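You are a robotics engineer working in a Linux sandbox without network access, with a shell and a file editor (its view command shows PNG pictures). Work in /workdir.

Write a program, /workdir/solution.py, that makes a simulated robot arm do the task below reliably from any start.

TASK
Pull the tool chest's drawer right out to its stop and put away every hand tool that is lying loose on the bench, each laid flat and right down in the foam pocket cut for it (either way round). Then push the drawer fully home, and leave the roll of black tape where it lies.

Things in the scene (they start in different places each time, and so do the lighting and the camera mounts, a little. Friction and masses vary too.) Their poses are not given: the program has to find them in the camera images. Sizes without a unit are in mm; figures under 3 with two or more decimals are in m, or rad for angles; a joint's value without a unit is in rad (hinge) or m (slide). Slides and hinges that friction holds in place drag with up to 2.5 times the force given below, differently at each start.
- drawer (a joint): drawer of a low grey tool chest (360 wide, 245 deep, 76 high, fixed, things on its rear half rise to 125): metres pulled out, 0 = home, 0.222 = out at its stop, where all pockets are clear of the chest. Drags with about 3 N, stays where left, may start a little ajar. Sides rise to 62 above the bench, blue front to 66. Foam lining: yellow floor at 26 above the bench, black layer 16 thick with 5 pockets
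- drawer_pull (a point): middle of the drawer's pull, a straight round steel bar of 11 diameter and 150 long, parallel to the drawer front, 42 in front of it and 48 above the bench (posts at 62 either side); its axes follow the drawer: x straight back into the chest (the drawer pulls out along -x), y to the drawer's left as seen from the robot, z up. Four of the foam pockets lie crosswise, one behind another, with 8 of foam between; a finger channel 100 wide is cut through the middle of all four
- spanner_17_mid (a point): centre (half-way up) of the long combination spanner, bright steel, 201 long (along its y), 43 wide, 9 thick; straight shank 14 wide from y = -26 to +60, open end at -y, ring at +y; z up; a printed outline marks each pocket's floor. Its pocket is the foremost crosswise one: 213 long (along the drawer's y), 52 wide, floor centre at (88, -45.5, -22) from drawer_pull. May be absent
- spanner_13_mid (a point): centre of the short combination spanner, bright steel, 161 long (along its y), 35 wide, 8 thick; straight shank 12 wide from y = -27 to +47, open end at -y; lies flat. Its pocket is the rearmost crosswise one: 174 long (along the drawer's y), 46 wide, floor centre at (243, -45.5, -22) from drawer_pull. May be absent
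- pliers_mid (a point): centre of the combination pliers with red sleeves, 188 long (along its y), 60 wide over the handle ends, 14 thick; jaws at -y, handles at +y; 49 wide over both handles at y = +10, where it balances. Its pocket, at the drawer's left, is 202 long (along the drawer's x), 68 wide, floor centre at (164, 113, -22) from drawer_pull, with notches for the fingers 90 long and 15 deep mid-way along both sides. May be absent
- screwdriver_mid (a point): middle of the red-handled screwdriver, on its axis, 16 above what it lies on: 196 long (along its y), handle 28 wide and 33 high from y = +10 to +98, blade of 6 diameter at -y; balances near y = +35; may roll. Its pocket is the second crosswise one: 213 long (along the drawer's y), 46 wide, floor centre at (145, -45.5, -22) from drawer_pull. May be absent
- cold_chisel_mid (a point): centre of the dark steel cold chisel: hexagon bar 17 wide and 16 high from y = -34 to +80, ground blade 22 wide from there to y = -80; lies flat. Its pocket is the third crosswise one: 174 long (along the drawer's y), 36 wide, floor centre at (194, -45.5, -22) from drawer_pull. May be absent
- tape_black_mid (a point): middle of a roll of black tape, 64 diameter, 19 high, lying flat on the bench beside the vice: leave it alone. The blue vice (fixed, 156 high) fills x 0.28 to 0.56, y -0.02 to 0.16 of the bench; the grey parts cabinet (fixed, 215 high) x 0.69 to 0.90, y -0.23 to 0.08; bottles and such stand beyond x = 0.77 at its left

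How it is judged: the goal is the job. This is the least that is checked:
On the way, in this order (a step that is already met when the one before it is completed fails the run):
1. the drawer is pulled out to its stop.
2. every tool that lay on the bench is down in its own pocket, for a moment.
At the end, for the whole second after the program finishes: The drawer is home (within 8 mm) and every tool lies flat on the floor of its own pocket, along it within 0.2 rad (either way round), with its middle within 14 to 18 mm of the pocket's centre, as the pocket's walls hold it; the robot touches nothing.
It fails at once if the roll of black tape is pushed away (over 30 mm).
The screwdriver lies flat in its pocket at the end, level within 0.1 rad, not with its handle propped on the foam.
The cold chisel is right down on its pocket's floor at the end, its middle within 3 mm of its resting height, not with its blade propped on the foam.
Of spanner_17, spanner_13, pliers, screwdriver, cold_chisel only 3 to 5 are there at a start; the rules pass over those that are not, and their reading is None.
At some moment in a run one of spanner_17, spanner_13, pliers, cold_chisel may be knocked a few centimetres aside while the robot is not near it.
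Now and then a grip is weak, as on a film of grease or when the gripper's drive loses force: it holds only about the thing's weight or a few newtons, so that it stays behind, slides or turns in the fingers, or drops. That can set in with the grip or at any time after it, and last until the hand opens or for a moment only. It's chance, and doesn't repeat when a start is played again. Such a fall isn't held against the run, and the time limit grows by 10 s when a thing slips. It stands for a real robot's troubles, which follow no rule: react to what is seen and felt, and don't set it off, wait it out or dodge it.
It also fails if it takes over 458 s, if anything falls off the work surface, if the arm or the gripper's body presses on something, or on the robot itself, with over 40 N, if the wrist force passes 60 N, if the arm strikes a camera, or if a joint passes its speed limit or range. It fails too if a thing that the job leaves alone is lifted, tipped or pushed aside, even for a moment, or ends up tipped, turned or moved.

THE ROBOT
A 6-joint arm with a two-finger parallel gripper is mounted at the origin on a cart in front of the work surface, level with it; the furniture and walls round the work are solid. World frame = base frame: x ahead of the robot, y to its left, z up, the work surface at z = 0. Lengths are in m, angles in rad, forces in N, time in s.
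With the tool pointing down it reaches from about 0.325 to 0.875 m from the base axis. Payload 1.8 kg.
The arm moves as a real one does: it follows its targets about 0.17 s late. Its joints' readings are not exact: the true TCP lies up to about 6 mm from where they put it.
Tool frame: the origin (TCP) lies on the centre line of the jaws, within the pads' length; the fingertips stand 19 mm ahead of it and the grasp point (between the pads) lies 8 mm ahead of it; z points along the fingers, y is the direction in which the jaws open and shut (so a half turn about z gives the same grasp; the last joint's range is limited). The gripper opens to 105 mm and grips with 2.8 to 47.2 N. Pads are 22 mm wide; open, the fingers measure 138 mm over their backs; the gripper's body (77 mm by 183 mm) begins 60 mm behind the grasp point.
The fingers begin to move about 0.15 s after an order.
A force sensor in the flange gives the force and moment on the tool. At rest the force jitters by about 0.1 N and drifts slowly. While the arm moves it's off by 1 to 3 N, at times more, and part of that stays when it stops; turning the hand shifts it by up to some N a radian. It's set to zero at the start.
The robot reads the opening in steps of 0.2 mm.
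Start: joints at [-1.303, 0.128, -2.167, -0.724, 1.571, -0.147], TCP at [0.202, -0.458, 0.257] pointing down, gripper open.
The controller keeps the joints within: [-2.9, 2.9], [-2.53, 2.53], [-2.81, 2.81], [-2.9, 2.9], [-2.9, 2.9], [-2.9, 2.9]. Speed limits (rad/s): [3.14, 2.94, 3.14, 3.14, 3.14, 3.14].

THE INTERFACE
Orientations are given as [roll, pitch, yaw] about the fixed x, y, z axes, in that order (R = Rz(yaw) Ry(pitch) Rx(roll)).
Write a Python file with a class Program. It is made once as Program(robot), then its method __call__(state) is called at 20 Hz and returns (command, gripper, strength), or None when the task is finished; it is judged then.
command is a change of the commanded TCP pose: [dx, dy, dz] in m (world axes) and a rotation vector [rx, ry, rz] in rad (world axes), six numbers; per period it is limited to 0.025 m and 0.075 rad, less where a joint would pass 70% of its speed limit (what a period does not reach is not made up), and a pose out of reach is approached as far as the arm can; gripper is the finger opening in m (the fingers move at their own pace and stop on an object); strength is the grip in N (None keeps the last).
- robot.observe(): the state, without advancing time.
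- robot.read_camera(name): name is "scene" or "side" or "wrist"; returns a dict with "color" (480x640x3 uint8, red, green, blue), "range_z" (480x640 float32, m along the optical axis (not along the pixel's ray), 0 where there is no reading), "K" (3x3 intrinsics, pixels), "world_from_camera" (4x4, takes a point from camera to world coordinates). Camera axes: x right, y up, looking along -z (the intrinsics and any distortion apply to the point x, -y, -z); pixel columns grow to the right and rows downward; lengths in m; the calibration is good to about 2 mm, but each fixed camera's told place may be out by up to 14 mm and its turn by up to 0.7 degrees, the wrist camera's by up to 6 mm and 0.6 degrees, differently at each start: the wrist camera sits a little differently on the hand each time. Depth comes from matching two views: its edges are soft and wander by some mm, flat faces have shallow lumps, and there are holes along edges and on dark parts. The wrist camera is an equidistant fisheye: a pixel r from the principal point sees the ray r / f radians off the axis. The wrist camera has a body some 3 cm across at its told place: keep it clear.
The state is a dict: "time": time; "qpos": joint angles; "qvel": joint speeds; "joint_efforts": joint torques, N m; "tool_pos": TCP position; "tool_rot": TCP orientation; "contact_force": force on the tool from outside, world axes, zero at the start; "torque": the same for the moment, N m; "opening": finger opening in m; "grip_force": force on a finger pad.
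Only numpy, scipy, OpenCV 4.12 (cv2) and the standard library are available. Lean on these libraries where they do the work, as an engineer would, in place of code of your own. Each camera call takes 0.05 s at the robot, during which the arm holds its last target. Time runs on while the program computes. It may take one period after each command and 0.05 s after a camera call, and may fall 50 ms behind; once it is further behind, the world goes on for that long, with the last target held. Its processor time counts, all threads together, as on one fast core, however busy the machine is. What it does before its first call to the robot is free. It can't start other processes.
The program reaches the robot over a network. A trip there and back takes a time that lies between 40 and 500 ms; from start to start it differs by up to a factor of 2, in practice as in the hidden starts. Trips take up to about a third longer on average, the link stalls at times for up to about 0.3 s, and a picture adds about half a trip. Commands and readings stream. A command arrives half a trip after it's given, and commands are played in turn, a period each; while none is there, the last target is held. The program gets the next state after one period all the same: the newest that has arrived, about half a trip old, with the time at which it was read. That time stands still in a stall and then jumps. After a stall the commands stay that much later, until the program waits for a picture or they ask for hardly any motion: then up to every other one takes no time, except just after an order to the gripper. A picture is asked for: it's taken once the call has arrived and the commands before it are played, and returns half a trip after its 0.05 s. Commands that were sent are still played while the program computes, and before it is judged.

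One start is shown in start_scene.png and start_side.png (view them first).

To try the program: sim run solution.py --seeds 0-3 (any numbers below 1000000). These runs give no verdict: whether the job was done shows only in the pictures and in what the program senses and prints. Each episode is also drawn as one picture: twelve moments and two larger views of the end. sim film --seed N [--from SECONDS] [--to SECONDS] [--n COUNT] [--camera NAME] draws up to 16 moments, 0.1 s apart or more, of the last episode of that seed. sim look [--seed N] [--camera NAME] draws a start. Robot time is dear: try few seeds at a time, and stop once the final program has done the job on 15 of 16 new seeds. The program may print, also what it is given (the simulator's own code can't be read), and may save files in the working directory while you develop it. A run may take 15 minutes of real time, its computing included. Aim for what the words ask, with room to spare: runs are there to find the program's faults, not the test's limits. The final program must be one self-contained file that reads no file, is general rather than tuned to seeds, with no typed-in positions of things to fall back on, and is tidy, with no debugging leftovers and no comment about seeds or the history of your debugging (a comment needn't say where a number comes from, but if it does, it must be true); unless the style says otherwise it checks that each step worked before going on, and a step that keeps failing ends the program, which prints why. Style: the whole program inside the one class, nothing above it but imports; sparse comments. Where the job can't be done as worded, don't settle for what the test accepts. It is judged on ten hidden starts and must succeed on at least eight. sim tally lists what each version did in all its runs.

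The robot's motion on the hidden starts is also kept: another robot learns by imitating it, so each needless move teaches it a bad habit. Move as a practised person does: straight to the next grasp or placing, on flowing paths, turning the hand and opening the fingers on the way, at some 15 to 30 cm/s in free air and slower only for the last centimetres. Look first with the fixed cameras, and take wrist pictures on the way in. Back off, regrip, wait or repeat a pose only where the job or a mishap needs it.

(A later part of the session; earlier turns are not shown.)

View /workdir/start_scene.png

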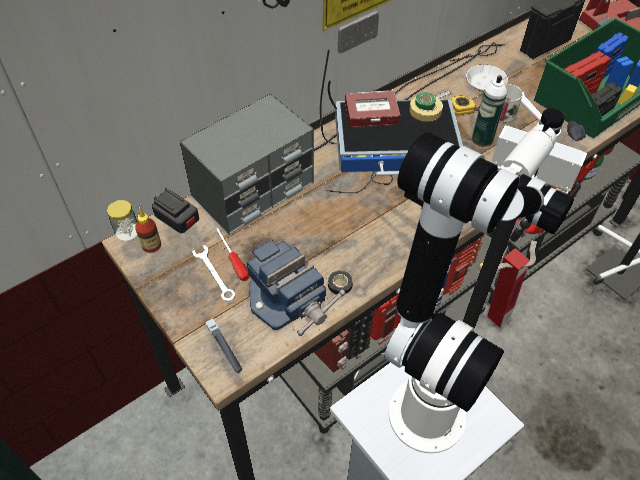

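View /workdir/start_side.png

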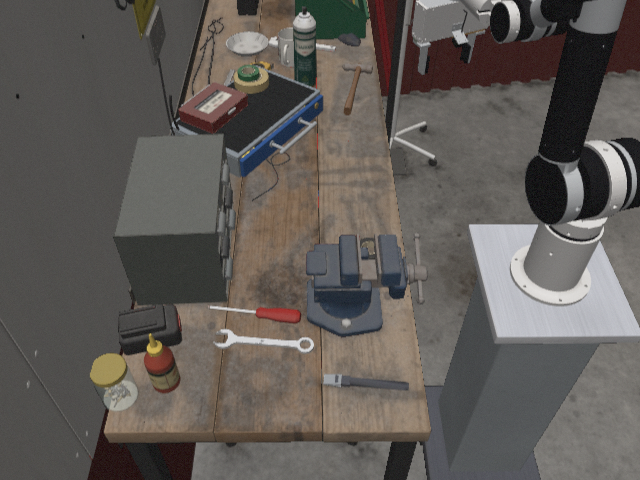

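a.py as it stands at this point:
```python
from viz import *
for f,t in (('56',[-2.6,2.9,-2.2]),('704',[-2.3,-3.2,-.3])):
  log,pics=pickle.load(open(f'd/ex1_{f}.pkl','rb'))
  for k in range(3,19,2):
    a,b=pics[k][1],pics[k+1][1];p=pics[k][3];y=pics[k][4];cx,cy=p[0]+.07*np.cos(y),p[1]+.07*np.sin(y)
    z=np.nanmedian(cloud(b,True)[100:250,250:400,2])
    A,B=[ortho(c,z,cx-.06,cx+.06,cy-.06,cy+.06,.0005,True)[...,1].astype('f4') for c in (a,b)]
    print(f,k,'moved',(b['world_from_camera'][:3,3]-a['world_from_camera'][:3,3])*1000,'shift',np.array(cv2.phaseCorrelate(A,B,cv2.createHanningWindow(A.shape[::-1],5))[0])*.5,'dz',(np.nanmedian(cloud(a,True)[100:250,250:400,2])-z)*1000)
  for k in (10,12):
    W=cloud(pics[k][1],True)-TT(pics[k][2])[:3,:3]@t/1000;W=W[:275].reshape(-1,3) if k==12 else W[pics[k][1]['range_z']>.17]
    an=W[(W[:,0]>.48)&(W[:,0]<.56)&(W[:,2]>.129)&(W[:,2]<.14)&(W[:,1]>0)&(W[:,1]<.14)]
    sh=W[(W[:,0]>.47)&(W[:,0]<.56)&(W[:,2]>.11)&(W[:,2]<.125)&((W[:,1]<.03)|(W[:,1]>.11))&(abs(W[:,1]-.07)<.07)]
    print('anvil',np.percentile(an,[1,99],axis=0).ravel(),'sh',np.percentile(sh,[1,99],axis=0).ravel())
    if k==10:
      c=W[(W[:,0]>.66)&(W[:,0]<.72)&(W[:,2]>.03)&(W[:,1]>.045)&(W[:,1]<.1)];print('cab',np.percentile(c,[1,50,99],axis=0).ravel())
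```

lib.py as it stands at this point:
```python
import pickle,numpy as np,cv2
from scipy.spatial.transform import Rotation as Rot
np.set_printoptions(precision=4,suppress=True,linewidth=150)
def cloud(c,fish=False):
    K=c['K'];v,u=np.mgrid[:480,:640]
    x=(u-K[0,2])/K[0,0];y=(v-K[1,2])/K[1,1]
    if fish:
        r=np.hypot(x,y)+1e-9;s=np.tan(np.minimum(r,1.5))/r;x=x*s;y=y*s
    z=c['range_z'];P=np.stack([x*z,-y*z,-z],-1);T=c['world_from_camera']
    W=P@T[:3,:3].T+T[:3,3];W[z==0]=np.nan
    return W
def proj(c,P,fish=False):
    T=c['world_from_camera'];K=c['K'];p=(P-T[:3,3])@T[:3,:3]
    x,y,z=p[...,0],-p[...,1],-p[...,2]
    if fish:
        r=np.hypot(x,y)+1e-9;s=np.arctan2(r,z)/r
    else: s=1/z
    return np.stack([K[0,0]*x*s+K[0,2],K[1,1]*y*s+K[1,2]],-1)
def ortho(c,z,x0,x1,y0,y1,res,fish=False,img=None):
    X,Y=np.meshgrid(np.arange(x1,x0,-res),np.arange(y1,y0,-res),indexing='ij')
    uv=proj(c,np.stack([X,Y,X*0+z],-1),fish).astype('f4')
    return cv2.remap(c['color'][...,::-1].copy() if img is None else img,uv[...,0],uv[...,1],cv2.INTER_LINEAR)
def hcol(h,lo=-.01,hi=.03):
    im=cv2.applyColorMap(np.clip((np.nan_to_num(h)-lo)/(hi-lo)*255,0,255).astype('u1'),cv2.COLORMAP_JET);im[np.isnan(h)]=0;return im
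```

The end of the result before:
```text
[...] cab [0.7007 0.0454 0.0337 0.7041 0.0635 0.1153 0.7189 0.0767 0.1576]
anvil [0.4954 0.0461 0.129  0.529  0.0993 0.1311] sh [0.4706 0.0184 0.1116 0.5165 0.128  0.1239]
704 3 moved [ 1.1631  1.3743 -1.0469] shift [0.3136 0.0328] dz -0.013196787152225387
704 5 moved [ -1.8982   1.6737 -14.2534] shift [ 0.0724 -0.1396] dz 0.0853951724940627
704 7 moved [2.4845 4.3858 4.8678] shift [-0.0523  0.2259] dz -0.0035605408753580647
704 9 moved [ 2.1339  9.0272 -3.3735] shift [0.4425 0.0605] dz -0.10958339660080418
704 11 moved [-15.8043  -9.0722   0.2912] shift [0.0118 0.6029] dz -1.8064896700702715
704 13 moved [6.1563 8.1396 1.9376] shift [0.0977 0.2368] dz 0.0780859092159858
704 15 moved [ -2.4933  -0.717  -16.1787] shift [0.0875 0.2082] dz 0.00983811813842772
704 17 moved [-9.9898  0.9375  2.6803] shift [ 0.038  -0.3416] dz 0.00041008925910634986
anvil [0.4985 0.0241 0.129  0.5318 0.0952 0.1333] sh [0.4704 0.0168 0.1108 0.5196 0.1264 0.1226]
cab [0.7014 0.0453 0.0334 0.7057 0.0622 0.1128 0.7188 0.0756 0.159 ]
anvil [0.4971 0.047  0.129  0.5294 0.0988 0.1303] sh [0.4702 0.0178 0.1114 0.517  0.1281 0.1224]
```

```bash
cd /workdir; cat > solution.py <<'E'
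from itertools import product
from types import SimpleNamespace as Record

import cv2
import numpy as np
from scipy.ndimage import map_coordinates
from scipy.optimize import least_squares, minimize
from scipy.spatial.transform import Rotation


class Program:
    """Opens the chest's drawer, lays each loose tool in its pocket and shuts the drawer."""

    class Failure(Exception):
        pass

    DT = 0.05
    SPEED, CREEP, ACCEL, TURN_RATE = 0.28, 0.05, 0.8, 1.2
    TIP, FINGER = 0.019, 0.0165
    HOVER = 0.16
    FLOOR, FOAM, BAR_Z, BAR, STROKE, CHEST_FRONT = 0.026, 0.042, 0.048, 0.011, 0.222, 0.056
    UP = np.array([0.0, 0.0, 1.0])
    BACKGROUND, RED, BRIGHT, DARK, UNSEEN = range(5)

    # In mm, along the tool from its middle towards its working end.
    # outline: station, outer half width, inner half width, height of the top.
    # colours: behind a station, the station, ahead of it. grip: from, best, to.
    # pocket: x, y, size in x, size in y, in the frame of the drawer's pull.
    TOOLS = {
        "spanner_17": dict(
            outline=[(-100.5, 3, 0, 9), (-93, 13.5, 0, 9), (-90, 15, 7, 9), (-84, 17, 10, 9),
                     (-76, 16, 8, 9), (-73, 15, 0, 9), (-68, 12.3, 0, 9), (-60, 6.7, 0, 9),
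                     (52, 7, 0, 8.3), (60, 9.8, 0, 8), (68, 17, 0, 8), (73, 19.5, 0, 8),
                     (76, 20.6, 9, 7.7), (84, 21, 11.5, 7.7), (92, 18.5, 12, 6), (100.5, 12, 11, 4)],
            colours=(BRIGHT, 0, BRIGHT), grip=(-48, 0, 38), pocket=(88, -45.5, 52, 213)),
        "spanner_13": dict(
            outline=[(-80.5, 2.5, 0, 7.5), (-74.5, 11, 0, 7.5), (-72, 12, 5.5, 7.5), (-67, 13.6, 8, 7.5),
                     (-61, 13, 6.5, 7.5), (-58.5, 12, 0, 7.5), (-54.5, 10, 0, 7.5), (-47, 5.6, 0, 7.5),
                     (42, 5.8, 0, 7.1), (48, 8, 0, 7), (54.5, 13.8, 0, 7), (58.5, 15.8, 0, 6.6),
                     (61, 16.6, 7, 6.5), (67, 17, 9, 6.3), (74, 15, 9.6, 5), (80.5, 9.6, 9, 3)],
            colours=(BRIGHT, 0, BRIGHT), grip=(-36, 0, 28), pocket=(243, -45.5, 46, 174)),
        "cold_chisel": dict(
            outline=[(-80, 7, 0, 16), (-76, 8.6, 0, 16), (30, 8.7, 0, 15.5), (36, 8.7, 0, 13.6),
                     (46, 8.7, 0, 13.5), (48, 10.7, 0, 13.5), (80, 11, 0, 9.6)],
            colours=(DARK, 47, BRIGHT), grip=(-64, -4, 24), pocket=(194, -45.5, 36, 174)),
        "pliers": dict(
            outline=[(-93, 21.5, 15, 11.5), (-84, 24, 12.5, 11.5), (-68, 27.5, 16, 11.5),
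                     (-52, 29, 18, 11.5), (-36, 28, 17, 11.5), (-12, 24.8, 13.5, 11.5),
                     (4, 20.5, 8.5, 11.3), (20, 14.7, 3, 11), (25, 11, 0, 11.8), (68, 11.3, 0, 11),
                     (84, 7.3, 0, 10.2), (93, 4, 0, 9)],
            colours=(RED, 23, BRIGHT), grip=(-60, -6, 10), pocket=(164, 113, 202, 68)),
        "screwdriver": dict(
            outline=[(-97, 8, 0, 26), (-88, 13.4, 0, 28.5), (-70, 13.9, 0, 28), (-54, 13.6, 0, 26.2),
                     (-46, 12.9, 0, 25), (-30, 10, 0, 22.4), (-22, 9.4, 0, 22), (-14, 10.3, 0, 22.5),
                     (-6, 8, 0, 19.5), (-4, 2.7, 0, 12.5), (96, 2.7, 0, 8.3)],
            colours=(RED, -5, BRIGHT), grip=(-74, -28, -20), pocket=(145, -45.5, 46, 213)),
    }
    FINGER_CUTS = [(163.5, -45.5, 219, 100), (164, 113, 90, 98)]

    # Blocks in mm: x from, x to, y from, y to, top. Bench frame: vice, cabinet, bottles.
    FURNITURE = [(335, 545, -15, 155, 20), (280, 520, 12, 131, 124), (345, 470, 15, 127, 156),
                 (470, 534, 35, 102, 134), (280, 320, -20, 160, 140), (699, 900, -230, 77, 215),
                 (690, 699, -190, 40, 175), (765, 900, 77, 300, 170)]
    # Frame of the pull, drawer open: bar, posts, front, sides, chest, things on the chest.
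    CHEST = [(-6, 6, -76, 76, 54), (0, 42, 56, 68, 56), (0, 42, -68, -56, 56), (42, 54, -178, 178, 66),
             (54, 278, 166, 174, 62), (54, 278, -174, -166, 62), (278, 523, -180, 180, 76),
             (385, 523, -180, 180, 125)]
    BENCH = (0.29, 0.86, -0.62, 0.37)

    def __init__(self, robot):
        self.robot = robot
        self.models = {kind: self.build_model(**spec) for kind, spec in self.TOOLS.items()}
        self.cuts = np.array([s["pocket"] for s in self.TOOLS.values()] + self.FINGER_CUTS) / 1000
        self.rays = {}
        self.drawer = None
        self.loose, self.stowed = {}, {}
        self.opening, self.strength = 0.105, 20.0
        self.bench_z = 0.0
        self.steps = self.job()

    def __call__(self, state):
        self.state = state
        try:
            return next(self.steps), self.opening, self.strength
        except StopIteration:
            return None
        except self.Failure as failure:
            print(f"Stopped: {failure}")
            return None

    # ---------------------------------------------------------------- the job

    def job(self):
        self.survey()
        yield from self.open_drawer()
        for _ in range(3):
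            while self.loose:
                yield from self.stow(self.next_tool())
            if (yield from self.check_drawer()):
                yield from self.close_drawer()
                print(f"Put away: {', '.join(self.stowed)}.")
                return
        raise self.Failure("the tools do not stay down in their pockets")

    def survey(self):
        self.pos = np.array(self.state["tool_pos"], float)
        self.yaw = float(self.state["tool_rot"][2])
        self.last_move = -np.inf
        self.calibrate()
        views = [self.look("side"), self.look("scene")]
        self.drawer = self.sight_drawer(views[0])
        self.loose = self.find_tools(views, list(self.TOOLS))
        if not self.loose:
            raise self.Failure("no tools are to be seen on the bench")

    def next_tool(self):
        # The screwdriver goes last: it may roll to where the fingers need room.
        return min(self.loose, key=lambda k: (k == "screwdriver",
                                              np.linalg.norm(self.loose[k].pos[:2] - self.pos[:2])))

    def open_drawer(self):
        self.opening = 0.034
        for _ in range(3):
            yield from self.move([self.drawer.pos + 0.14 * self.UP], self.bar_yaw())
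            ajar = self.locate_pull(self.look())
            if (yield from self.slide_drawer(ajar - self.STROKE)):
                return
        raise self.Failure("the drawer does not come out to its stop")

    def check_drawer(self):
        """Looks over all pockets on the way to the pull."""
        yield from self.travel(self.drawer.pos + self.HOVER * self.UP, self.bar_yaw(), 0.034)
        view = self.look()
        self.locate_pockets(view)
        for kind in list(self.stowed):
            self.check_pocket(view, self.stowed.pop(kind))
        return not self.loose

    def close_drawer(self):
        ajar = self.STROKE
        for _ in range(3):
            yield from self.slide_drawer(ajar)
            yield from self.move([self.drawer.pos + 0.14 * self.UP], self.yaw)
            ajar = self.locate_pull(self.look())
            if ajar < 0.004:
                return
        raise self.Failure("the drawer does not go home")

    def slide_drawer(self, stroke):
        """Runs the drawer to an end stop. The grip is light, so the stop just prises the fingers apart."""
        way = np.sign(stroke) * self.heading(self.drawer.yaw)
        bar = self.drawer.pos + (self.BAR_Z + 0.008) * self.UP
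        self.opening = 0.034
        if not (yield from self.descend([bar + 0.05 * self.UP, bar], self.bar_yaw())):
            return False
        yield from self.close_fingers(10.0)
        arrived = False
        if abs(self.state["opening"] - self.BAR) < 0.005:
            idle = self.state["contact_force"] @ way
            start = np.array(self.state["tool_pos"])
            push = abs(stroke) + 0.004
            for _ in range(5):
                yield from self.move([self.here() + push * way], self.yaw, speed=0.2, creep_end=0.012)
                yield from self.settle()
                prised = (self.state["opening"] - self.BAR) / 2
                moved = (self.state["tool_pos"] - start) @ way - prised
                short = abs(stroke) - moved
                blocked = idle - self.state["contact_force"] @ way > 13
                if blocked or (prised > 0.001 and short < 0.0015):
                    arrived = short < 0.008
                    break
                push = max(short, 0.002) + 0.002
            self.drawer.pos = self.drawer.pos + moved * way
        yield from self.open_fingers(self.state["opening"] + 0.014)
        return arrived

    def stow(self, kind):
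        for _ in range(6):
            tool, view = yield from self.approach(kind)
            if kind in self.stowed:
                return
            if (yield from self.pick(tool, view)) and (yield from self.place(tool)):
                return
        raise self.Failure(f"the {kind} keeps failing to get into its pocket")

    def approach(self, kind):
        """Brings the hand over the tool and measures it with the wrist camera."""
        for _ in range(4):
            tool = self.loose[kind]
            grasp = self.plan_grasp(tool, self.obstacles())
            hover = grasp.pos - 0.02 * self.heading(grasp.yaw)
            hover[2] = self.HOVER + max(tool.pos[2], 0)
            yield from self.travel(hover, grasp.yaw, grasp.opening)
            view = self.look()
            self.locate_pockets(view)
            seen = self.find_tools([view], [kind], tool.pos).get(kind) or (yield from self.search(kind))
            self.loose[kind] = seen
            if seen.view is view and np.linalg.norm(seen.pos - tool.pos) < 0.06:
                if self.in_pocket(seen):
                    self.stowed[kind] = self.loose.pop(kind)
                return seen, view
        raise self.Failure(f"the {kind} cannot be seen clearly")

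    def search(self, kind):
        """Finds a tool that is not where it was, first from a distance, then from above."""
        last = self.loose[kind].pos
        spots = [last, (0.56, 0.05), self.drawer.pos + 0.12 * self.heading(self.drawer.yaw), (0.48, 0.24)]
        wanted = [k for k in self.TOOLS if k not in self.stowed]
        for spot in [None] + spots:
            if spot is not None:
                above = np.array([spot[0], spot[1], 0.28])
                yield from self.travel(above, np.arctan2(spot[1], spot[0]), 0.105)
            found = self.find_tools([self.look()], wanted)
            if kind not in found and spot is None:
                found = self.find_tools([self.look("side"), self.look("scene")], wanted)
            if kind in found:
                return found[kind]
        raise self.Failure(f"the {kind} is nowhere to be seen")

    def pick(self, tool, view):
        grasp = self.plan_grasp(tool, np.vstack([self.obstacles(), self.clutter(view, tool)]))
        if grasp.room < 0.002:
            raise self.Failure(f"there is no room to grasp the {tool.kind}")
        self.opening = grasp.opening
        above = np.array([*grasp.pos[:2], self.here()[2] - 0.03])
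        if not (yield from self.descend([above, grasp.pos], grasp.yaw)):
            return False
        yield from self.close_fingers(30.0)
        if not 0.5 * grasp.width < self.state["opening"] < grasp.width + 0.009:
            yield from self.open_fingers(grasp.opening)
            return False
        tool.held = self.relative(tool, self.here(), self.yaw)
        return True

    def place(self, tool):
        kind = tool.kind
        goal, yaw = self.plan_placing(tool)
        if (yield from self.travel(np.array([*goal[:2], self.HOVER + 0.01]), yaw, load=tool)):
            view = self.look()
            self.locate_pockets(view)
        if self.dropped():
            return (yield from self.recover(tool))
        self.measure_held(view, tool)
        goal, yaw = self.plan_placing(tool)
        release = self.state["opening"] + 0.007
        goal = self.clear_landing(goal, yaw, release, self.clutter(view, tool))

        # A tool that hangs askew touches down with its low end and is swung level about it.
        pitch = tool.held.pitch
        arm = self.models[kind].length / 2 * -np.sign(pitch) + tool.held.along
        swing = [goal + arm * (1 - np.cos(a)) * self.heading(yaw + tool.held.yaw) - arm * np.sin(a) * self.UP
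                 for a in (pitch, pitch / 2) if abs(pitch) > 0.2]
        corners = swing + [goal]
        above = np.array([*corners[0][:2], max(self.here()[2] - 0.04, corners[0][2] + 0.01)])
        self.strength = 10.0 if abs(pitch) > 0.06 else 20.0
        creep = 0.022 + abs(arm * np.sin(pitch))
        if not (yield from self.descend([above] + corners, yaw, creep, load=True)) and self.dropped():
            return (yield from self.recover(tool))
        yield from self.open_fingers(release)
        tool.pos = self.pocket(kind)[0]
        tool.yaw, tool.pitch = yaw + tool.held.yaw, 0.0
        del self.loose[kind]
        return self.check_pocket(self.look(), tool)

    def recover(self, tool):
        """Notes where the tool left the fingers, to look for it there."""
        shift = self.turn([tool.held.along, tool.held.across], self.lost_yaw)
        tool.pos = np.array([*(self.lost_at[:2] + shift), 0.0])
        tool.yaw, tool.pitch = self.lost_yaw + tool.held.yaw, 0.0
        yield from self.open_fingers(0.02)
        return False

    def check_pocket(self, view, tool):
        seen = self.refine(view, self.label(view), tool)
        good = seen.score > 0.3 and self.in_pocket(seen)
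        (self.stowed if good else self.loose)[tool.kind] = seen if seen.score > 0.3 else tool
        return good

    def in_pocket(self, tool):
        centre, yaw = self.pocket(tool.kind)
        along, across = self.turn(tool.pos[:2] - centre[:2], -yaw)
        rise, tilt = (0.005, 0.075) if tool.kind == "screwdriver" else (0.0025, 0.04)
        return (abs(along) < 0.012 and abs(across) < 0.012 and abs(np.sin(tool.yaw - yaw)) < 0.15
                and abs(tool.pos[2] - self.FLOOR) < rise and abs(tool.pitch) < tilt)

    # ---------------------------------------------------------------- planning

    @staticmethod
    def heading(yaw):
        return np.array([np.cos(yaw), np.sin(yaw), 0.0])

    @staticmethod
    def turn(xy, yaw):
        c, s = np.cos(yaw), np.sin(yaw)
        return np.asarray(xy) @ np.array([[c, s], [-s, c]])

    def in_drawer(self, xy):
        return self.turn(xy - self.drawer.pos[:2], -self.drawer.yaw)

    def pocket(self, kind):
        x, y, size_x, size_y = np.array(self.TOOLS[kind]["pocket"]) / 1000
        centre = self.drawer.pos + [*self.turn([x, y], self.drawer.yaw), self.FLOOR]
        return centre, self.drawer.yaw + (np.pi / 2 if size_y > size_x else 0.0)

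    def bar_yaw(self):
        return self.drawer.yaw + np.pi / 2

    def hand_yaws(self, yaw, pos):
        """The equivalent hand turns that the last joint can reach there, the nearest first."""
        base = np.arctan2(pos[1], pos[0]) - np.arcsin(0.074 / np.hypot(*pos[:2]))
        yaws = [y for y in yaw + np.pi * np.arange(-3, 4) if abs(base - y) < 2.6]
        return sorted(yaws, key=lambda y: abs(y - self.yaw))

    def relative(self, tool, pos, yaw):
        along, across = self.turn(tool.pos[:2] - pos[:2], -yaw)
        return Record(along=along, across=across, rise=tool.pos[2] - pos[2], yaw=tool.yaw - yaw, pitch=tool.pitch)

    def hand_parts(self, opening, load=None):
        """Upright prisms about the TCP: x from, x to, y from, y to, bottom."""
        inner, outer = opening / 2, opening / 2 + self.FINGER
        parts = [(-0.012, 0.012, inner, outer, -self.TIP), (-0.012, 0.012, -outer, -inner, -self.TIP),
                 (-0.022, 0.022, -0.092, 0.092, 0.058), (-0.056, 0.0, -0.028, 0.028, 0.052),
                 (0.053, 0.083, -0.015, 0.015, 0.119)]
        if load:
            model, held = self.models[load.kind], load.held
            x, y = model.length / 2, model.width / 2
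            parts.append((held.along - x, held.along + x, -y, y, held.rise - x * abs(np.sin(held.pitch))))
        return np.array(parts)

    def room(self, pos, yaw, parts, points):
        """The least distance from the hand to the points."""
        points = points[(np.abs(points[:, :2] - pos[:2]) < 0.19).all(1) & (points[:, 2] > pos[2] + parts[:, 4].min() - 0.05)]
        x, y = self.turn(points[:, :2] - pos[:2], -yaw).T[:, :, None]
        gaps = (np.maximum(parts[:, 0] - x, x - parts[:, 1]), np.maximum(parts[:, 2] - y, y - parts[:, 3]),
                parts[:, 4] + pos[2] - points[:, 2:])
        return np.sqrt(sum(np.maximum(g, 0) ** 2 for g in gaps).min(initial=0.0025))

    def blocks(self):
        """Corners and top of every known block."""
        for blocks, origin, yaw in ((self.FURNITURE, 0.0, 0.0), (self.CHEST, self.drawer.pos[:2], self.drawer.yaw)):
            for x0, x1, y0, y1, top in np.array(blocks) / 1000:
                yield origin + self.turn([(x0, y0), (x1, y0), (x1, y1), (x0, y1)], yaw), top

    def obstacles(self):
        edges = []
        for corners, top in self.blocks():
            for a, b in zip(corners, np.roll(corners, 1, 0)):
                edges.append(np.linspace([*a, top], [*b, top], int(np.linalg.norm(b - a) / 0.008) + 2)[1:])
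        return np.vstack(edges)

    def plan_grasp(self, tool, points):
        """Grasps as near the balance point as the room round the hand allows."""
        model = self.models[tool.kind]
        low, best, high = model.grip
        axis = self.heading(tool.yaw) * np.cos(tool.pitch) + self.UP * np.sin(tool.pitch)
        options = []
        for station in best + np.arange(-0.07, 0.07, 0.0035):
            if not low <= station <= high:
                continue
            under_pads = np.abs(model.outline[:, 0] - station) < 0.011
            width, top = 2 * model.outline[under_pads, 1].max(), model.outline[under_pads, 3].min()
            lowest = 0.0025 + 0.012 * abs(np.sin(tool.pitch))
            for yaw, spare, tip in product(self.hand_yaws(tool.yaw, tool.pos), (0.018, 0.008),
                                           (lowest, max(lowest + 0.001, 0.5 * top))):
                cost = (abs(station - best) + 0.02 * abs(yaw - self.yaw) + 2 * (0.018 - spare) + 6 * (tip - lowest)
                        + 0.03 * (abs(station) > 0.036))
                options.append(Record(pos=tool.pos + station * axis + (tip + self.TIP) * self.UP, yaw=yaw,
                                      opening=width + spare, width=width, cost=cost, room=0.0))
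        chosen, least = None, np.inf
        for grasp in sorted(options, key=lambda g: g.cost):
            if grasp.cost >= least:
                break
            parts = self.hand_parts(grasp.opening)
            fingers, body = (self.room(grasp.pos, grasp.yaw, p, points) for p in (parts[:2], parts[2:]))
            grasp.room = min(fingers, body)
            cost = grasp.cost + 20 * max(0.004 - fingers, 0) + 12 * max(0.011 - body, 0) + (grasp.room < 0.002)
            if cost < least:
                chosen, least = grasp, cost
        return chosen

    def plan_placing(self, tool):
        centre, yaw = self.pocket(tool.kind)
        held, points = tool.held, self.obstacles()
        options = []
        for yaw in self.hand_yaws(yaw - held.yaw, centre):
            along = held.along / np.cos(held.pitch)
            rise = held.rise - held.along * np.tan(held.pitch) * np.sign(np.cos(held.yaw))
            goal = centre - [*self.turn([along, held.across], yaw), rise - 0.0015]
            cramped = self.room(goal, yaw, self.hand_parts(0.0)[2:], points) < 0.01
            options.append((cramped, goal, yaw))
        return min(options, key=lambda option: option[0])[1:]

    def clear_landing(self, goal, yaw, opening, clutter):
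        """Raises the placing pose until the fingers stop short of whatever is under them."""
        goal = np.array([*goal[:2], max(goal[2], self.FLOOR + self.TIP + 0.0025)])
        while self.room(goal, yaw, self.hand_parts(opening), clutter) < 0.001:
            goal[2] += 0.002
        return goal

    def plan_route(self, goal, yaw, opening, load):
        """The shortest smooth way that keeps the hand and its load clear of the furniture."""
        start, points = self.here(), self.obstacles()
        parts = self.hand_parts(opening, load)
        sunk = (self.in_drawer(start[:2]) > (-0.03, -0.19)).all() and self.in_drawer(start[:2])[1] < 0.19
        lift = max((0.09 if sunk else 0.06) - start[2], 0.015 * (start[2] < 0.12))
        needed = np.clip(self.room(start + lift * self.UP, self.yaw, parts, points) - 0.002, 0.005, 0.02)
        needed = min(needed, max(self.room(goal, yaw, parts, points) - 0.002, 0.005))
        middle = (start + goal) / 2
        vias = [middle[:2]]
        if min(start[1], goal[1]) < 0.0 and max(start[1], goal[1]) > 0.15:
            # A load is carried through the gap between the vice and the cabinet.
            vias = [(x, 0.07) for x in (0.6, 0.57, 0.54)] + ([] if load else vias)
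        routes = []
        for rise, via, height in product((0.03, 0.08, 0.13, 0.18, 0.24), vias, (0.0, 0.19, 0.22, 0.26, 0.3)):
            first = start + (lift + rise) * self.UP * (lift > 0 or rise > 0.03)
            corners = [first, np.array([*via, max(height, (first[2] + goal[2]) / 2)]), goal]
            routes.append((np.linalg.norm(np.diff([start] + corners, axis=0), axis=1).sum(), corners))
        for _, corners in sorted(routes, key=lambda route: route[0]):
            for turning in ((0.0, 1.0), (0.0, 0.45)):
                path = self.curve(corners, yaw, lift, turning)
                poses = path[path[:, 2] >= min(start[2] + lift, goal[2]) - 1e-4][::6]
                if all(self.room(p[:3], p[3], parts, points) >= needed for p in poses):
                    return path, lift
        raise self.Failure("there is no free way for the hand")

    def curve(self, corners, yaw, lift=0.0, turning=(0.0, 1.0)):
        """Poses (x, y, z, yaw) some 2 mm apart, with rounded corners, straight for the first lift."""
        knots = [self.here()]
        for corner in corners:
            if np.linalg.norm(corner - knots[-1]) > 1e-4:
                knots.append(np.asarray(corner, float))
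        legs = np.linalg.norm(np.diff(knots, axis=0), axis=1)
        line, t = [knots[0]], np.linspace(0, 1, 40)[:, None]
        for i in range(1, len(knots) - 1):
            before = max(legs[0] - lift, 0.0) if i == 1 else legs[i - 1] / 2
            after = min(legs[i] / 2, 2 * before + 0.01) if i < len(legs) - 1 or lift else min(legs[i] / 2, 0.03)
            a = knots[i] + (knots[i - 1] - knots[i]) * before / legs[i - 1]
            b = knots[i] + (knots[i + 1] - knots[i]) * after / legs[i]
            line.extend((1 - t) ** 2 * a + 2 * t * (1 - t) * knots[i] + t ** 2 * b)
        line = np.array(line + [knots[-1]])
        arc = np.r_[0, np.cumsum(np.linalg.norm(np.diff(line, axis=0), axis=1) + 1e-9)]
        s = np.linspace(0, arc[-1], int(arc[-1] / 0.002) + 12)
        share = (s - lift) / max(arc[-1] - lift, 1e-9) if lift < arc[-1] else s / arc[-1]
        share = np.clip((share - turning[0]) / (turning[1] - turning[0]), 0, 1)
        yaws = self.yaw + (yaw - self.yaw) * share ** 2 * (3 - 2 * share)
        return np.column_stack([np.interp(s, arc, axis) for axis in line.T] + [yaws])

    # ---------------------------------------------------------------- motion

    def here(self):
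        """The commanded TCP, its height taken from the bench as last seen."""
        return self.pos - self.bench_z * self.UP

    def step(self, pose):
        target = pose[:3] + self.bench_z * self.UP
        command = np.array([*(target - self.pos), 0.0, 0.0, pose[3] - self.yaw])
        self.pos, self.yaw, self.last_move = target, pose[3], self.state["time"]
        return command

    def hold(self, periods, until=lambda: False):
        for _ in range(periods):
            if until():
                return
            yield np.zeros(6)

    def settle(self):
        yield from self.hold(4)
        yield from self.hold(40, lambda: np.abs(self.state["qvel"]).max() < 0.012
                             and np.linalg.norm(self.state["tool_pos"] - self.pos) < 0.009
                             and self.state["time"] > self.last_move + 0.55)

    def timed(self, path, speed, creep_start, creep_end):
        """One pose per period, within the limits on speed, turning and acceleration."""
        steps = np.diff(path, axis=0) * [1, 1, 1, speed / self.TURN_RATE]
        ds = np.linalg.norm(steps, axis=1) + 1e-9
        arc = np.r_[0, np.cumsum(ds)]
        bend = np.linalg.norm(np.diff(steps / ds[:, None], axis=0), axis=1) / ds[1:]
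        v = np.r_[0, np.minimum(speed, np.sqrt(self.ACCEL / (bend + 1e-6))), 0]
        v = np.where((arc < creep_start) | (arc > arc[-1] - creep_end), np.minimum(v, self.CREEP), v)
        gain = 2 * self.ACCEL * arc
        v2 = np.minimum(np.minimum.accumulate(v ** 2 - gain) + gain,
                        np.minimum.accumulate((v ** 2 + gain)[::-1])[::-1] - gain)
        v = np.sqrt(np.maximum(v2, 0))
        time = np.r_[0, np.cumsum(2 * ds / (v[1:] + v[:-1] + 1e-6))]
        ticks = np.linspace(0, time[-1], int(time[-1] / self.DT) + 2)[1:]
        return np.column_stack([np.interp(ticks, time, axis) for axis in path.T])

    def follow(self, path, speed=SPEED, creep_start=0.0, creep_end=0.0, abort=lambda: False):
        poses = self.timed(path, speed, creep_start, creep_end)
        for i, pose in enumerate(poses):
            if abort():
                for index in i - 1 + np.cumsum([0.75, 0.5, 0.25] if i else []):
                    yield self.step(np.array([np.interp(index, range(len(poses)), axis) for axis in poses.T]))
                return False
            yield self.step(pose)
        return True

    def move(self, corners, yaw, **pace):
        return (yield from self.follow(self.curve(corners, yaw), **pace))

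    def travel(self, goal, yaw, opening=None, load=None):
        """Moves through free air; the fingers take their new opening once they are clear."""
        width = self.state["opening"] if load else max(opening, self.opening)
        path, lift = self.plan_route(goal, yaw, width, load)
        clear = self.here()[2] + lift

        def watch():
            if not load and self.here()[2] >= min(clear + 0.02, goal[2] - 0.005):
                self.opening = opening
            return bool(load) and self.dropped()

        arrived = yield from self.follow(path, creep_start=0.006 if lift else 0.0, abort=watch)
        watch()
        return arrived

    def descend(self, corners, yaw, creep=0.015, load=False):
        """Goes down, turning early; backs off if the hand meets something."""
        idle = self.state["contact_force"][2]

        def met():
            return self.state["contact_force"][2] - idle > 15

        path = self.curve(corners, yaw, turning=(0.0, 0.5))
        if (yield from self.follow(path, 0.2, creep_end=creep, abort=lambda: met() or (load and self.dropped()))):
            return True
        if met():
            touch = self.state["tool_pos"][2] - self.bench_z
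            yield self.step(np.array([*self.here()[:2], min(touch + 0.003, self.here()[2] + 0.024), self.yaw]))
        return False

    def close_fingers(self, strength):
        self.opening, self.strength = 0.0, strength
        yield from self.hold(5)
        for _ in range(40):
            before = self.state
            yield from self.hold(1)
            still = self.state["time"] > before["time"] and abs(self.state["opening"] - before["opening"]) < 0.0005
            if still and (self.state["grip_force"] > 0.5 or self.state["opening"] < 0.003):
                break
        self.lost_at, self.lost_yaw = self.here(), self.yaw

    def open_fingers(self, opening):
        self.opening, self.strength = min(opening, 0.105), 15.0
        yield from self.hold(5)

    def dropped(self):
        if self.state["opening"] < 0.004:
            return True
        if self.state["grip_force"] > 0.3:
            self.lost_at, self.lost_yaw = np.array(self.state["tool_pos"]), self.state["tool_rot"][2]
        return False

    # ---------------------------------------------------------------- pictures

    def unproject(self, name, shot):
        """Unit-depth rays and points in the camera's frame."""
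        if name not in self.rays:
            K = shot["K"]
            v, u = np.mgrid[:480, :640]
            x, y = (u - K[0, 2]) / K[0, 0], (v - K[1, 2]) / K[1, 1]
            r = np.hypot(x, y) + 1e-9
            scale = np.tan(r) / r if name == "wrist" else 1.0
            self.rays[name] = np.dstack([x * scale, -y * scale, -np.ones_like(x)]).astype(np.float32)
        depth = cv2.medianBlur(shot["range_z"], 3)
        return self.rays[name] * depth[..., None], depth

    def calibrate(self):
        """Finds how the wrist camera really sits from the flat faces of the open fingers."""
        shot = self.robot.read_camera("wrist")
        state = self.robot.observe()
        hand = np.eye(4)
        hand[:3, :3], hand[:3, 3] = Rotation.from_euler("xyz", state["tool_rot"]).as_matrix(), state["tool_pos"]
        self.told_mount = np.linalg.inv(hand) @ shot["world_from_camera"]
        points, depth = self.unproject("wrist", shot)
        points = points[(depth > 0.06) & (depth < 0.19)] @ self.told_mount[:3, :3].T + self.told_mount[:3, 3]
        shift = np.zeros(3)
        for gate in (8, 6, 4, 2.5, 1.5, 1.5, 1.5):
            x, y, z = ((points - shift) * 1000).T
            errors = []
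            for side in (1, -1):
                out = side * y - state["opening"] * 500
                faces = (x[(abs(x - 11) < gate) & (out > 2) & (out < 7) & (z > -21) & (z < 11)] - 11,
                         side * (out[(abs(out - 8.5) < gate) & (x > -3) & (x < 8) & (z > -49) & (z < -32)] - 8.5),
                         z[(abs(z + 26.7) < gate) & (out > 3) & (out < 7.5) & (abs(x) < 9)] + 26.7)
                errors.append([np.median(face) / 1000 if len(face) else 0.0 for face in faces])
            shift += np.mean(errors, axis=0)
        fix = np.eye(4)
        fix[:3, :3] = Rotation.from_euler("z", (errors[0][0] - errors[1][0]) / (state["opening"] + 0.009)).as_matrix()
        fix[:3, 3] = -fix[:3, :3] @ shift
        self.mount = fix @ self.told_mount

    @staticmethod
    def transform(points, pose):
        return cv2.transform(points, pose[:3].astype(np.float32))

    def look(self, name="wrist"):
        """A picture as points and colour classes, levelled on the bench and the drawer's floor."""
        shot = self.robot.read_camera(name)
        self.state = self.robot.observe()
        local, depth = self.unproject(name, shot)
        view = Record(wrist=name == "wrist", K=shot["K"], rays=self.rays[name], seen=depth > 0)
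        pose = np.array(shot["world_from_camera"], float)
        pivot = pose[:3, 3].copy()
        if view.wrist:
            hand = pose @ np.linalg.inv(self.told_mount)
            pose, pivot = hand @ self.mount, hand[:3, 3]
            x, y, z = cv2.split(self.transform(local, self.mount))
            fingers = (z < 0.024) & (x < 0.014) & (x > -0.025) & (abs(y) > self.state["opening"] / 2 - 0.001)
            own = (fingers | ((z < -0.04) & (x < 0.026))) & (abs(y) < 0.11) & (x > -0.04) & view.seen
            view.seen &= cv2.dilate(own.astype(np.uint8), np.ones((9, 9), np.uint8)) == 0

        r, g, b = cv2.split(shot["color"].astype(np.float32))
        view.light = (r + g + b) / 3
        view.red = (r > 1.9 * g) & (r > 1.9 * b) & (r > 60)
        view.yellow = (g > 1.6 * b) & (g > 0.85 * r) & (r > 1.5 * b) & (g > 90)
        view.blue = (b > 1.7 * r) & (b > 1.25 * g) & (b > 45)
        view.steel = (b > 0.93 * r) & (b < 1.24 * r) & (view.light > 38)

        points = self.transform(local[::4, ::4], pose)
        rise = points[..., 2] - self.FLOOR * view.yellow[::4, ::4]
        flat = (view.seen & (b < 0.9 * r) & ~view.red)[::4, ::4] & (points[..., 0] > 0.31)
        terms = np.column_stack([points[flat][:, :2] - pivot[:2], np.ones(flat.sum())])
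        rise, plane = rise[flat], np.array([0.0, 0.0, self.bench_z])
        for gate in (0.014, 0.005, 0.002, 0.0015) if view.wrist else (0.04, 0.02, 0.012):
            near = np.abs(terms @ plane - rise) < gate
            if near.sum() > 200:
                plane = np.linalg.lstsq(terms[near], rise[near], rcond=None)[0]
        level = np.eye(4)
        level[:3, :3] = Rotation.from_rotvec([-plane[1], plane[0], 0.0]).as_matrix()
        level[:3, 3] = pivot - level[:3, :3] @ pivot - plane[2] * self.UP
        view.pose = level @ pose
        view.points = self.transform(local, view.pose)
        view.z = np.where(view.seen, view.points[..., 2], np.float32(-1))
        if view.wrist:
            self.bench_z = plane[2]
            view.hand, view.hand_yaw = pivot - plane[2] * self.UP, np.arctan2(hand[1, 0], hand[0, 0])
        return view

    def on_plane(self, view, mask, height):
        """Where the rays of the masked pixels cross a level plane."""
        rays = view.rays[mask] @ view.pose[:3, :3].T
        return view.pose[:2, 3] + rays[:, :2] * ((height - view.pose[2, 3]) / rays[:, 2:])

    def sample(self, view, image, points, outside):
        x, y, z = ((points - view.pose[:3, 3]) @ view.pose[:3, :3] * [1, -1, -1]).T
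        r = np.hypot(x, y) + 1e-9
        scale = np.arctan2(r, z) / r if view.wrist else 1 / z
        pixels = [view.K[1, 2] + view.K[1, 1] * y * scale, view.K[0, 2] + view.K[0, 0] * x * scale]
        return map_coordinates(image, pixels, order=1, cval=outside)

    # ---------------------------------------------------------------- the drawer

    def front_axes(self, xy):
        dx, dy = cv2.fitLine(xy.astype(np.float32), cv2.DIST_HUBER, 0, 1e-4, 1e-4)[:2, 0]
        yaw = np.arctan2(dy, dx) + np.pi / 2
        return yaw - np.pi * np.round((yaw - np.arctan2(*xy.mean(0)[::-1])) / np.pi)

    def sight_drawer(self, view):
        x, y = view.points[..., 0], view.points[..., 1]
        mask = view.blue & (view.z > 0.0) & (view.z < 0.085) & (y < -0.1) & (np.hypot(x, y) < 0.95)
        count, labels, stats, _ = cv2.connectedComponentsWithStats(cv2.dilate(mask.astype(np.uint8), np.ones((9, 9))))
        if count < 2:
            raise self.Failure("the drawer's blue front is not to be seen")
        xy = view.points[mask & (labels == 1 + stats[1:, cv2.CC_STAT_AREA].argmax())][:, :2]
        yaw = self.front_axes(xy)
        back, side = self.turn(xy, -yaw).T
        middle = [np.median(back) - 0.045, np.percentile(side, [1, 99]).mean()]
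        return Record(pos=np.array([*self.turn(middle, yaw), 0.0]), yaw=yaw)

    def locate_pull(self, view):
        """Measures the pull from above and returns how far the drawer stands open."""
        front = view.points[view.blue & (abs(view.z - 0.066) < 0.004)][:, :2]
        if len(front) < 300:
            raise self.Failure("the drawer's front is not in view")
        yaw = self.front_axes(front)
        back, side = np.moveaxis(self.turn(view.points[..., :2], -yaw), -1, 0)
        ahead = np.median(self.turn(front, -yaw)[:, 0]) - back
        high = cv2.dilate(view.z, np.ones((5, 5)))
        bar = view.steel & view.seen & (abs(high - 0.052) < 0.007) & (abs(ahead - 0.048) < 0.03) & (view.light > 80)
        xy = self.on_plane(view, bar, self.BAR_Z)
        if len(xy) < 300:
            raise self.Failure("the drawer's pull is not in view")
        x, y = self.turn(xy, -yaw).T
        on_bar = abs(x - np.median(x)) < 0.008
        y_pull = np.percentile(y[on_bar], 99.8) - 0.075
        yaw = self.front_axes(xy[on_bar & (abs(y - y_pull) < 0.05)])
        x, y = self.turn(xy[on_bar], -yaw).T
        y_pull = np.percentile(y, 99.8) - 0.075
        middle = [np.median(x[abs(y - y_pull) < 0.05]), y_pull]
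        self.drawer = Record(pos=np.array([*self.turn(middle, yaw), 0.0]), yaw=yaw)
        x, y = self.in_drawer(view.points[abs(view.z - 0.076) < 0.004][:, :2]).T
        strips = [x[(abs(y - c) < 0.005) & (x > 0.03)] for c in np.arange(0.0, 0.13, 0.01)]
        edges = [np.percentile(strip, 0.5) for strip in strips if len(strip) > 50]
        return np.median(edges) - self.CHEST_FRONT if edges else self.STROKE

    def cut_distance(self, xy):
        """Signed distance from the edge of the foam, negative inside a pocket."""
        return (np.abs(xy[..., None, :] - self.cuts[:, :2]) - self.cuts[:, 2:] / 2).max(-1).min(-1)

    def locate_pockets(self, view):
        """Fits the pockets' plan to the edges between the yellow floor and the black foam."""
        kernel = np.ones((3, 3), np.uint8)
        black = ((view.light < 80) & ~view.red & (view.z > 0.02) & (view.z < 0.046)).astype(np.uint8)
        floor = view.yellow & (abs(view.z - 0.033) < 0.013)
        edge = floor & (cv2.erode(view.yellow.astype(np.uint8), kernel) == 0) & (cv2.dilate(black, kernel, iterations=2) > 0)
        if edge.sum() < 700:
            return
        # A wall shows the floor up to its foot or, seen from behind, up to its top.
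        rims = np.array([self.in_drawer(self.on_plane(view, edge, z))[::3] for z in (self.FLOOR, self.FOAM)])
        middle = np.array([0.16, 0.0])

        def misfit(change):
            moved = self.turn(rims - middle - change[:2] / 1000, -change[2] / 100) + middle
            return self.cut_distance(moved).max(0) * 1000 + 0.4

        shifts = [np.array([x, y, 0.0]) for x, y in product(range(-9, 10, 3), repeat=2)]
        start = min(shifts, key=lambda change: np.minimum(abs(misfit(change)), 3).sum())
        fit = least_squares(misfit, start, loss="cauchy", f_scale=0.7, xtol=1e-3, ftol=1e-3)
        if np.median(abs(fit.fun)) < 1.0:
            origin = middle + fit.x[:2] / 1000 - self.turn(middle, fit.x[2] / 100)
            self.drawer = Record(pos=self.drawer.pos + [*self.turn(origin, self.drawer.yaw), 0.0],
                                 yaw=self.drawer.yaw + fit.x[2] / 100)

    # ---------------------------------------------------------------- the tools

    def build_model(self, outline, colours, grip, pocket):
        """Sample points (along, across, height) on, round and atop a tool."""
        outline = np.array(outline) / 1000
        along, across = np.mgrid[-115:115.1:0.5, -45:45.1:0.5] / 1000
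        outer, inner, top = (np.interp(along, outline[:, 0], column) for column in outline[:, 1:].T)
        solid = (abs(across) <= outer) & (abs(across) >= inner) & (abs(along) <= outline[-1, 0])
        inside, outside = (cv2.distanceTransform(m.astype(np.uint8), cv2.DIST_L2, 5) / 2 for m in (solid, ~solid))
        waist = np.dstack([along, across, top - np.minimum(top / 2, outer)])
        random = np.random.default_rng(0)

        def some(points, mask, count):
            return random.permutation(points[mask])[:count]

        marks = np.vstack([some(waist, (inside > 1.5) & (inside < 5), 90), some(waist, (outside > 4) & (outside < 9), 70)])
        mark_colours = np.r_[np.where(marks[:90, 0] < colours[1] / 1000, colours[0], colours[2]), [self.BACKGROUND] * 70]
        ridge = (inside > 2.2) & (inside >= 0.7 * inside.max(1, keepdims=True))
        return Record(length=2 * outline[-1, 0], width=2 * outline[:, 1].max(), grip=np.array(grip) / 1000,
                      outline=np.column_stack([along[:, 0], outer[:, 0], inner[:, 0], top[:, 0]]),
                      marks=marks, mark_colours=mark_colours, ridge=some(np.dstack([along, across, top]), ridge, 500),
                      rim=some(waist, solid & (inside < 3.5), 700), halo=some(waist, ~solid & (outside < 3.5), 700))

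    def ground(self, xy):
        """Height of the furniture, the drawer and its foam at these places, their edges padded."""
        cell, origin = 0.002, np.array([0.1, -0.9])
        heights = np.zeros((450, 700), np.float32)
        for corners, top in sorted(self.blocks(), key=lambda block: block[1]):
            cv2.fillConvexPoly(heights, np.round((corners - origin) / cell)[:, ::-1].astype(np.int32), top)
        i, j = np.clip(np.round((xy - origin) / cell).astype(int), 0, np.array(heights.shape) - 1).T
        ground = cv2.dilate(heights, np.ones((5, 5)))[i, j]
        local = self.in_drawer(xy)
        lined = (abs(local - (0.165, 0.0)) < (0.115, 0.17)).all(1)
        lining = np.where(self.cut_distance(local[lined]) < -0.003, self.FLOOR, self.FOAM)
        ground[lined] = np.maximum(ground[lined], lining)
        return ground

    def label(self, view, above=None):
        """Marks the pixels that may be a tool's: red or steel, and standing proud of what is known."""
        labels = np.where(view.seen, self.BACKGROUND, self.UNSEEN).astype(np.uint8)
        high = cv2.dilate(view.z, np.ones((3, 3)))
        tool = (view.red | view.steel) & view.seen
        if not view.wrist:
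            labels[(cv2.dilate(view.z, np.ones((5, 5))) > 0.05) | (view.z < -0.025)] = self.UNSEEN
            tool &= labels != self.UNSEEN
            tool[tool] = self.ground(self.on_plane(view, tool, 0.006)) < 0.01
        elif above is None:
            tool &= high > 0.003
            tool[tool] = high[tool] > self.ground(view.points[tool][:, :2]) + 0.003
        else:
            tool &= high > above
        labels[tool] = np.where(view.red[tool], self.RED, np.where(view.light[tool] > 125, self.BRIGHT, self.DARK))
        return labels

    def match(self, view, labels, kinds, near):
        """Scores every tool at every likely place and turn in a plan view of the labels."""
        cell, (x0, x1, y0, y1) = 0.003, self.BENCH
        origin = np.array([x0, y0]) - 0.15
        shape = tuple(int((size + 0.3) / cell) for size in (x1 - x0, y1 - y0))
        known = labels != self.UNSEEN
        xy = view.points[known][:, :2] if view.wrist else self.on_plane(view, known, 0.006)
        index = np.round((xy - origin) / cell).astype(int)
        fits = ((index >= 0) & (index < shape)).all(1)
        flat = (index[fits] @ [shape[1], 1]) + labels[known][fits].astype(int) * shape[0] * shape[1]
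        counts = np.bincount(flat, minlength=4 * shape[0] * shape[1]).reshape(4, *shape).astype(np.float32)
        counts = np.array([cv2.GaussianBlur(c, (3, 3), 0.6) for c in counts])
        total = counts.sum(0)
        _, red, bright, dark = counts / (total + 1e-6)
        worth = np.array([-(red + bright + dark), red, bright + 0.4 * dark, dark + 0.4 * bright])
        worth[:, total < 0.05] = np.array([-0.1, 0.35, 0.35, 0.35])[:, None]
        likely = cv2.dilate((red + bright + dark > 0.6).astype(np.uint8), np.ones((7, 7), np.uint8))
        cells = 2 * np.argwhere(likely[::2, ::2])
        places = origin + cells * cell
        keep = ((places > (x0, y0)) & (places < (x1, y1))).all(1)
        if near is not None:
            keep &= np.linalg.norm(places - near[:2], axis=1) < 0.09
        cells, places = cells[keep] @ [shape[1], 1], places[keep]
        yaws = np.linspace(-np.pi, np.pi, 72, endpoint=False)
        for kind in kinds if len(cells) else []:
            model = self.models[kind]
            offsets = np.array([np.round(self.turn(model.marks[:, :2], yaw) / cell) @ [shape[1], 1] for yaw in yaws])
            offsets = (offsets + model.mark_colours * shape[0] * shape[1]).astype(int)
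            weights = np.where(model.mark_colours == self.BACKGROUND, 1 / 70, 1 / 90).astype(np.float32)
            rough = worth.take(cells[:, None, None] + offsets[:, :90:6]).mean(-1)
            i, j = np.nonzero(rough > 0.4)
            scores = worth.take(cells[i, None] + offsets[j]) @ weights
            for k in np.argsort(-scores)[:150]:
                yield Record(kind=kind, view=view, labels=labels, score=scores[k], yaw=yaws[j[k]], pitch=0.0,
                             pos=np.array([*places[i[k]], 0.0]))

    def find_tools(self, views, kinds, near=None):
        """The best match for each kind of tool, no two of them in one place."""
        matches = [m for view in views for m in self.match(view, self.label(view), kinds, near)]
        found, taken = {}, list(self.stowed.values())
        for tool in sorted(matches, key=lambda m: -m.score):
            if tool.score < 0.45:
                break
            if tool.kind in found or any(self.coincide(tool, other) for other in taken):
                continue
            if tool.view.wrist:
                self.guess_height(tool)
                tool = self.refine(tool.view, tool.labels, tool)
            found[tool.kind] = tool
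            taken.append(tool)
        return found

    def coincide(self, tool, other):
        along, across = self.turn(tool.pos[:2] - other.pos[:2], -other.yaw)
        wide = 0.012 if other.kind in self.stowed else 0.035
        return abs(along) < 0.1 and abs(across) < wide and abs(np.sin(tool.yaw - other.yaw)) < 0.4

    def guess_height(self, tool):
        model = self.models[tool.kind]
        points = tool.view.points[(tool.labels != self.BACKGROUND) & (tool.labels != self.UNSEEN)]
        along, across = self.turn(points[:, :2] - tool.pos[:2], -tool.yaw).T
        outer, top = (np.interp(along, model.outline[:, 0], model.outline[:, k]) for k in (1, 3))
        own = (abs(along) < model.length / 2) & (abs(across) < outer)
        if own.sum() > 20:
            tool.pos[2], slope = self.fit_line(along[own], (points[:, 2] - top)[own])
            tool.pitch = np.arctan(slope)

    @staticmethod
    def fit_line(x, z):
        """Robust height at x = 0 and slope."""
        dx, dz, x0, z0 = cv2.fitLine(np.column_stack([x, z]).astype(np.float32) * 1000, cv2.DIST_L1, 0, 0.01, 1e-3)[:, 0]
        return (z0 - x0 * dz / dx) / 1000, dz / dx

    @staticmethod
    def posed(points, pos, yaw, pitch):
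        cy, sy, cp, sp = np.cos(yaw), np.sin(yaw), np.cos(pitch), np.sin(pitch)
        return points @ np.array([[cy * cp, sy * cp, sp], [-sy, cy, 0], [-cy * sp, -sy * sp, cp]]) + pos

    def refine(self, view, labels, tool):
        """Fits the outline to the picture's colour edges and the height and tilt to its depth."""
        model = self.models[tool.kind]
        sharp = np.array([-1, 1, 1, 1, 0], np.float32)[labels]
        pos, yaw, pitch = tool.pos.copy(), tool.yaw, tool.pitch
        points = np.vstack([model.rim, model.halo])
        weights = np.r_[np.full(len(model.rim), 0.5 / len(model.rim)), np.full(len(model.halo), -0.5 / len(model.halo))]
        for blur, reach in ((4.0, 4.0), (1.2, 1.0)):
            image = cv2.GaussianBlur(sharp, (0, 0), blur)

            def misfit(change):
                moved = self.posed(points, pos + [*change[:2] / 1000, 0], yaw + change[2] / 80, pitch)
                return -self.sample(view, image, moved, 0.0) @ weights

            simplex = np.vstack([np.zeros(3), reach * np.eye(3)])
            fit = minimize(misfit, np.zeros(3), method="Nelder-Mead",
                           options=dict(initial_simplex=simplex, xatol=reach / 8, fatol=1.0, maxfev=70))
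            pos, yaw = pos + [*fit.x[:2] / 1000, 0], yaw + fit.x[2] / 80
            ridge = self.posed(model.ridge, pos, yaw, pitch)
            own = self.sample(view, sharp, ridge, 0.0) > 0.99
            if own.sum() > 60:
                x, y, z = (self.sample(view, view.points[..., k], ridge[own], 0.0) for k in range(3))
                normal = self.posed(self.UP, 0.0, yaw, pitch)
                lift, slope = self.fit_line(model.ridge[own, 0], (np.column_stack([x, y, z]) - ridge[own]) @ normal)
                pos, pitch = pos + lift * normal, pitch + np.arctan(slope)
        return Record(kind=tool.kind, view=view, pos=pos, yaw=yaw, pitch=pitch, score=own.mean())

    def measure_held(self, view, tool):
        """Updates how the tool sits in the fingers."""
        held, model = tool.held, self.models[tool.kind]
        labels = self.label(view, above=view.hand[2] - 0.085)
        points = view.points[(labels != self.BACKGROUND) & (labels != self.UNSEEN)] - view.hand
        along, across = self.turn(points[:, :2], -view.hand_yaw).T
        own = (abs(across) < model.width / 2) & (along > 0.014) & (np.linalg.norm(points, axis=1) < 0.11)
        if own.sum() < 200:
            return
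        facing = np.sign(np.cos(held.yaw))
        slope = facing * self.fit_line(along[own], points[own, 2])[1]
        pitch = np.arctan(slope) if abs(np.arctan(slope) - held.pitch) > 0.2 else held.pitch
        yaw = view.hand_yaw + held.yaw
        axis = self.posed(np.array([facing, 0.0, 0.0]), 0.0, yaw, pitch)
        pads = view.hand + [*self.turn([0.0, held.across], view.hand_yaw), held.rise - held.along * facing * np.tan(held.pitch)]
        image = np.array([-1, 1, 1, 1, 0], np.float32)[labels]

        def agreement(pos):
            on, off = (self.sample(view, image, self.posed(p, pos, yaw, pitch), 0.0).mean() for p in (model.rim, model.halo))
            return on - off

        pos = max((pads + (held.along + slide) * axis for slide in np.arange(-0.06, 0.061, 0.004)), key=agreement)
        seen = self.refine(view, labels, Record(kind=tool.kind, pos=pos, yaw=yaw, pitch=pitch))
        if seen.score > 0.25:
            tool.held = self.relative(seen, view.hand, view.hand_yaw)
            tool.pos, tool.yaw, tool.pitch = seen.pos, seen.yaw, seen.pitch

    def clutter(self, view, tool):
        """Points on whatever stands about, the tool itself and the blur along edges left out."""
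        kernel = np.ones((3, 3), np.uint8)
        firm = cv2.morphologyEx(view.z, cv2.MORPH_GRADIENT, kernel) < 0.005
        points = view.points[::2, ::2][(firm & (view.z > 0.005))[::2, ::2]]
        model = self.models[tool.kind]
        along, across, height = ((points - tool.pos) @ self.posed(np.eye(3), 0.0, tool.yaw, tool.pitch).T).T
        outer = np.interp(along, model.outline[:, 0], cv2.dilate(model.outline[:, 1], np.ones((25, 1)))[:, 0])
        own = (abs(along) < model.length / 2 + 0.008) & (abs(across) < outer + 0.005) & (height > -0.002) & (height < 0.04)
        points = points[~own & (np.abs(points[:, :2] - view.hand[:2]) < 0.2).all(1)]
        cells, first, count = np.unique(np.round(points / 0.003).astype(int) @ [1 << 20, 1 << 10, 1],
                                        return_index=True, return_counts=True)
        return points[first].astype(float)
E
cat > t1.py <<'E'
from lib import *
import time,solution
class Fake:
    def __init__(s,d): s.d=d
    def read_camera(s,n): return s.d[n]
    def observe(s): return s.d['state']
ims=[]
for i in range(8):
    d=pickle.load(open(f'd/start_{i}.pkl','rb'));p=solution.Program(Fake(d));p.state=d['state']
    t=time.process_time();p.survey();print(i,'t',round(time.process_time()-t,2),'drawer',p.drawer.pos,round(p.drawer.yaw,3))
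    for k,v in p.loose.items(): print('   ',k,v.pos,round(v.yaw,2),round(float(v.score),2))
    views=[p.look('side'),p.look('scene')]
    ms=[m for v in views for m in p.match(v,p.label(v),list(p.TOOLS),None)]
    ms=[m for m in ms if not any(p.coincide(m,o) for o in p.loose.values())]
    if ms: m=max(ms,key=lambda m:m.score);print('    best false',m.kind,m.pos,m.score)
    pal=np.array([[0,90,0],[0,0,255],[255,255,255],[255,120,0],[0,0,0]],'u1')
    ims.append(np.hstack([pal[p.label(views[0])][150:450,100:450],pal[p.label(views[1])][130:430,90:440]]))
cv2.imwrite('m1.png',np.vstack([np.hstack(ims[i:i+2]) for i in range(0,8,2)]))
E
OMP_NUM_THREADS=1 OPENBLAS_NUM_THREADS=1 python3 t1.py
```

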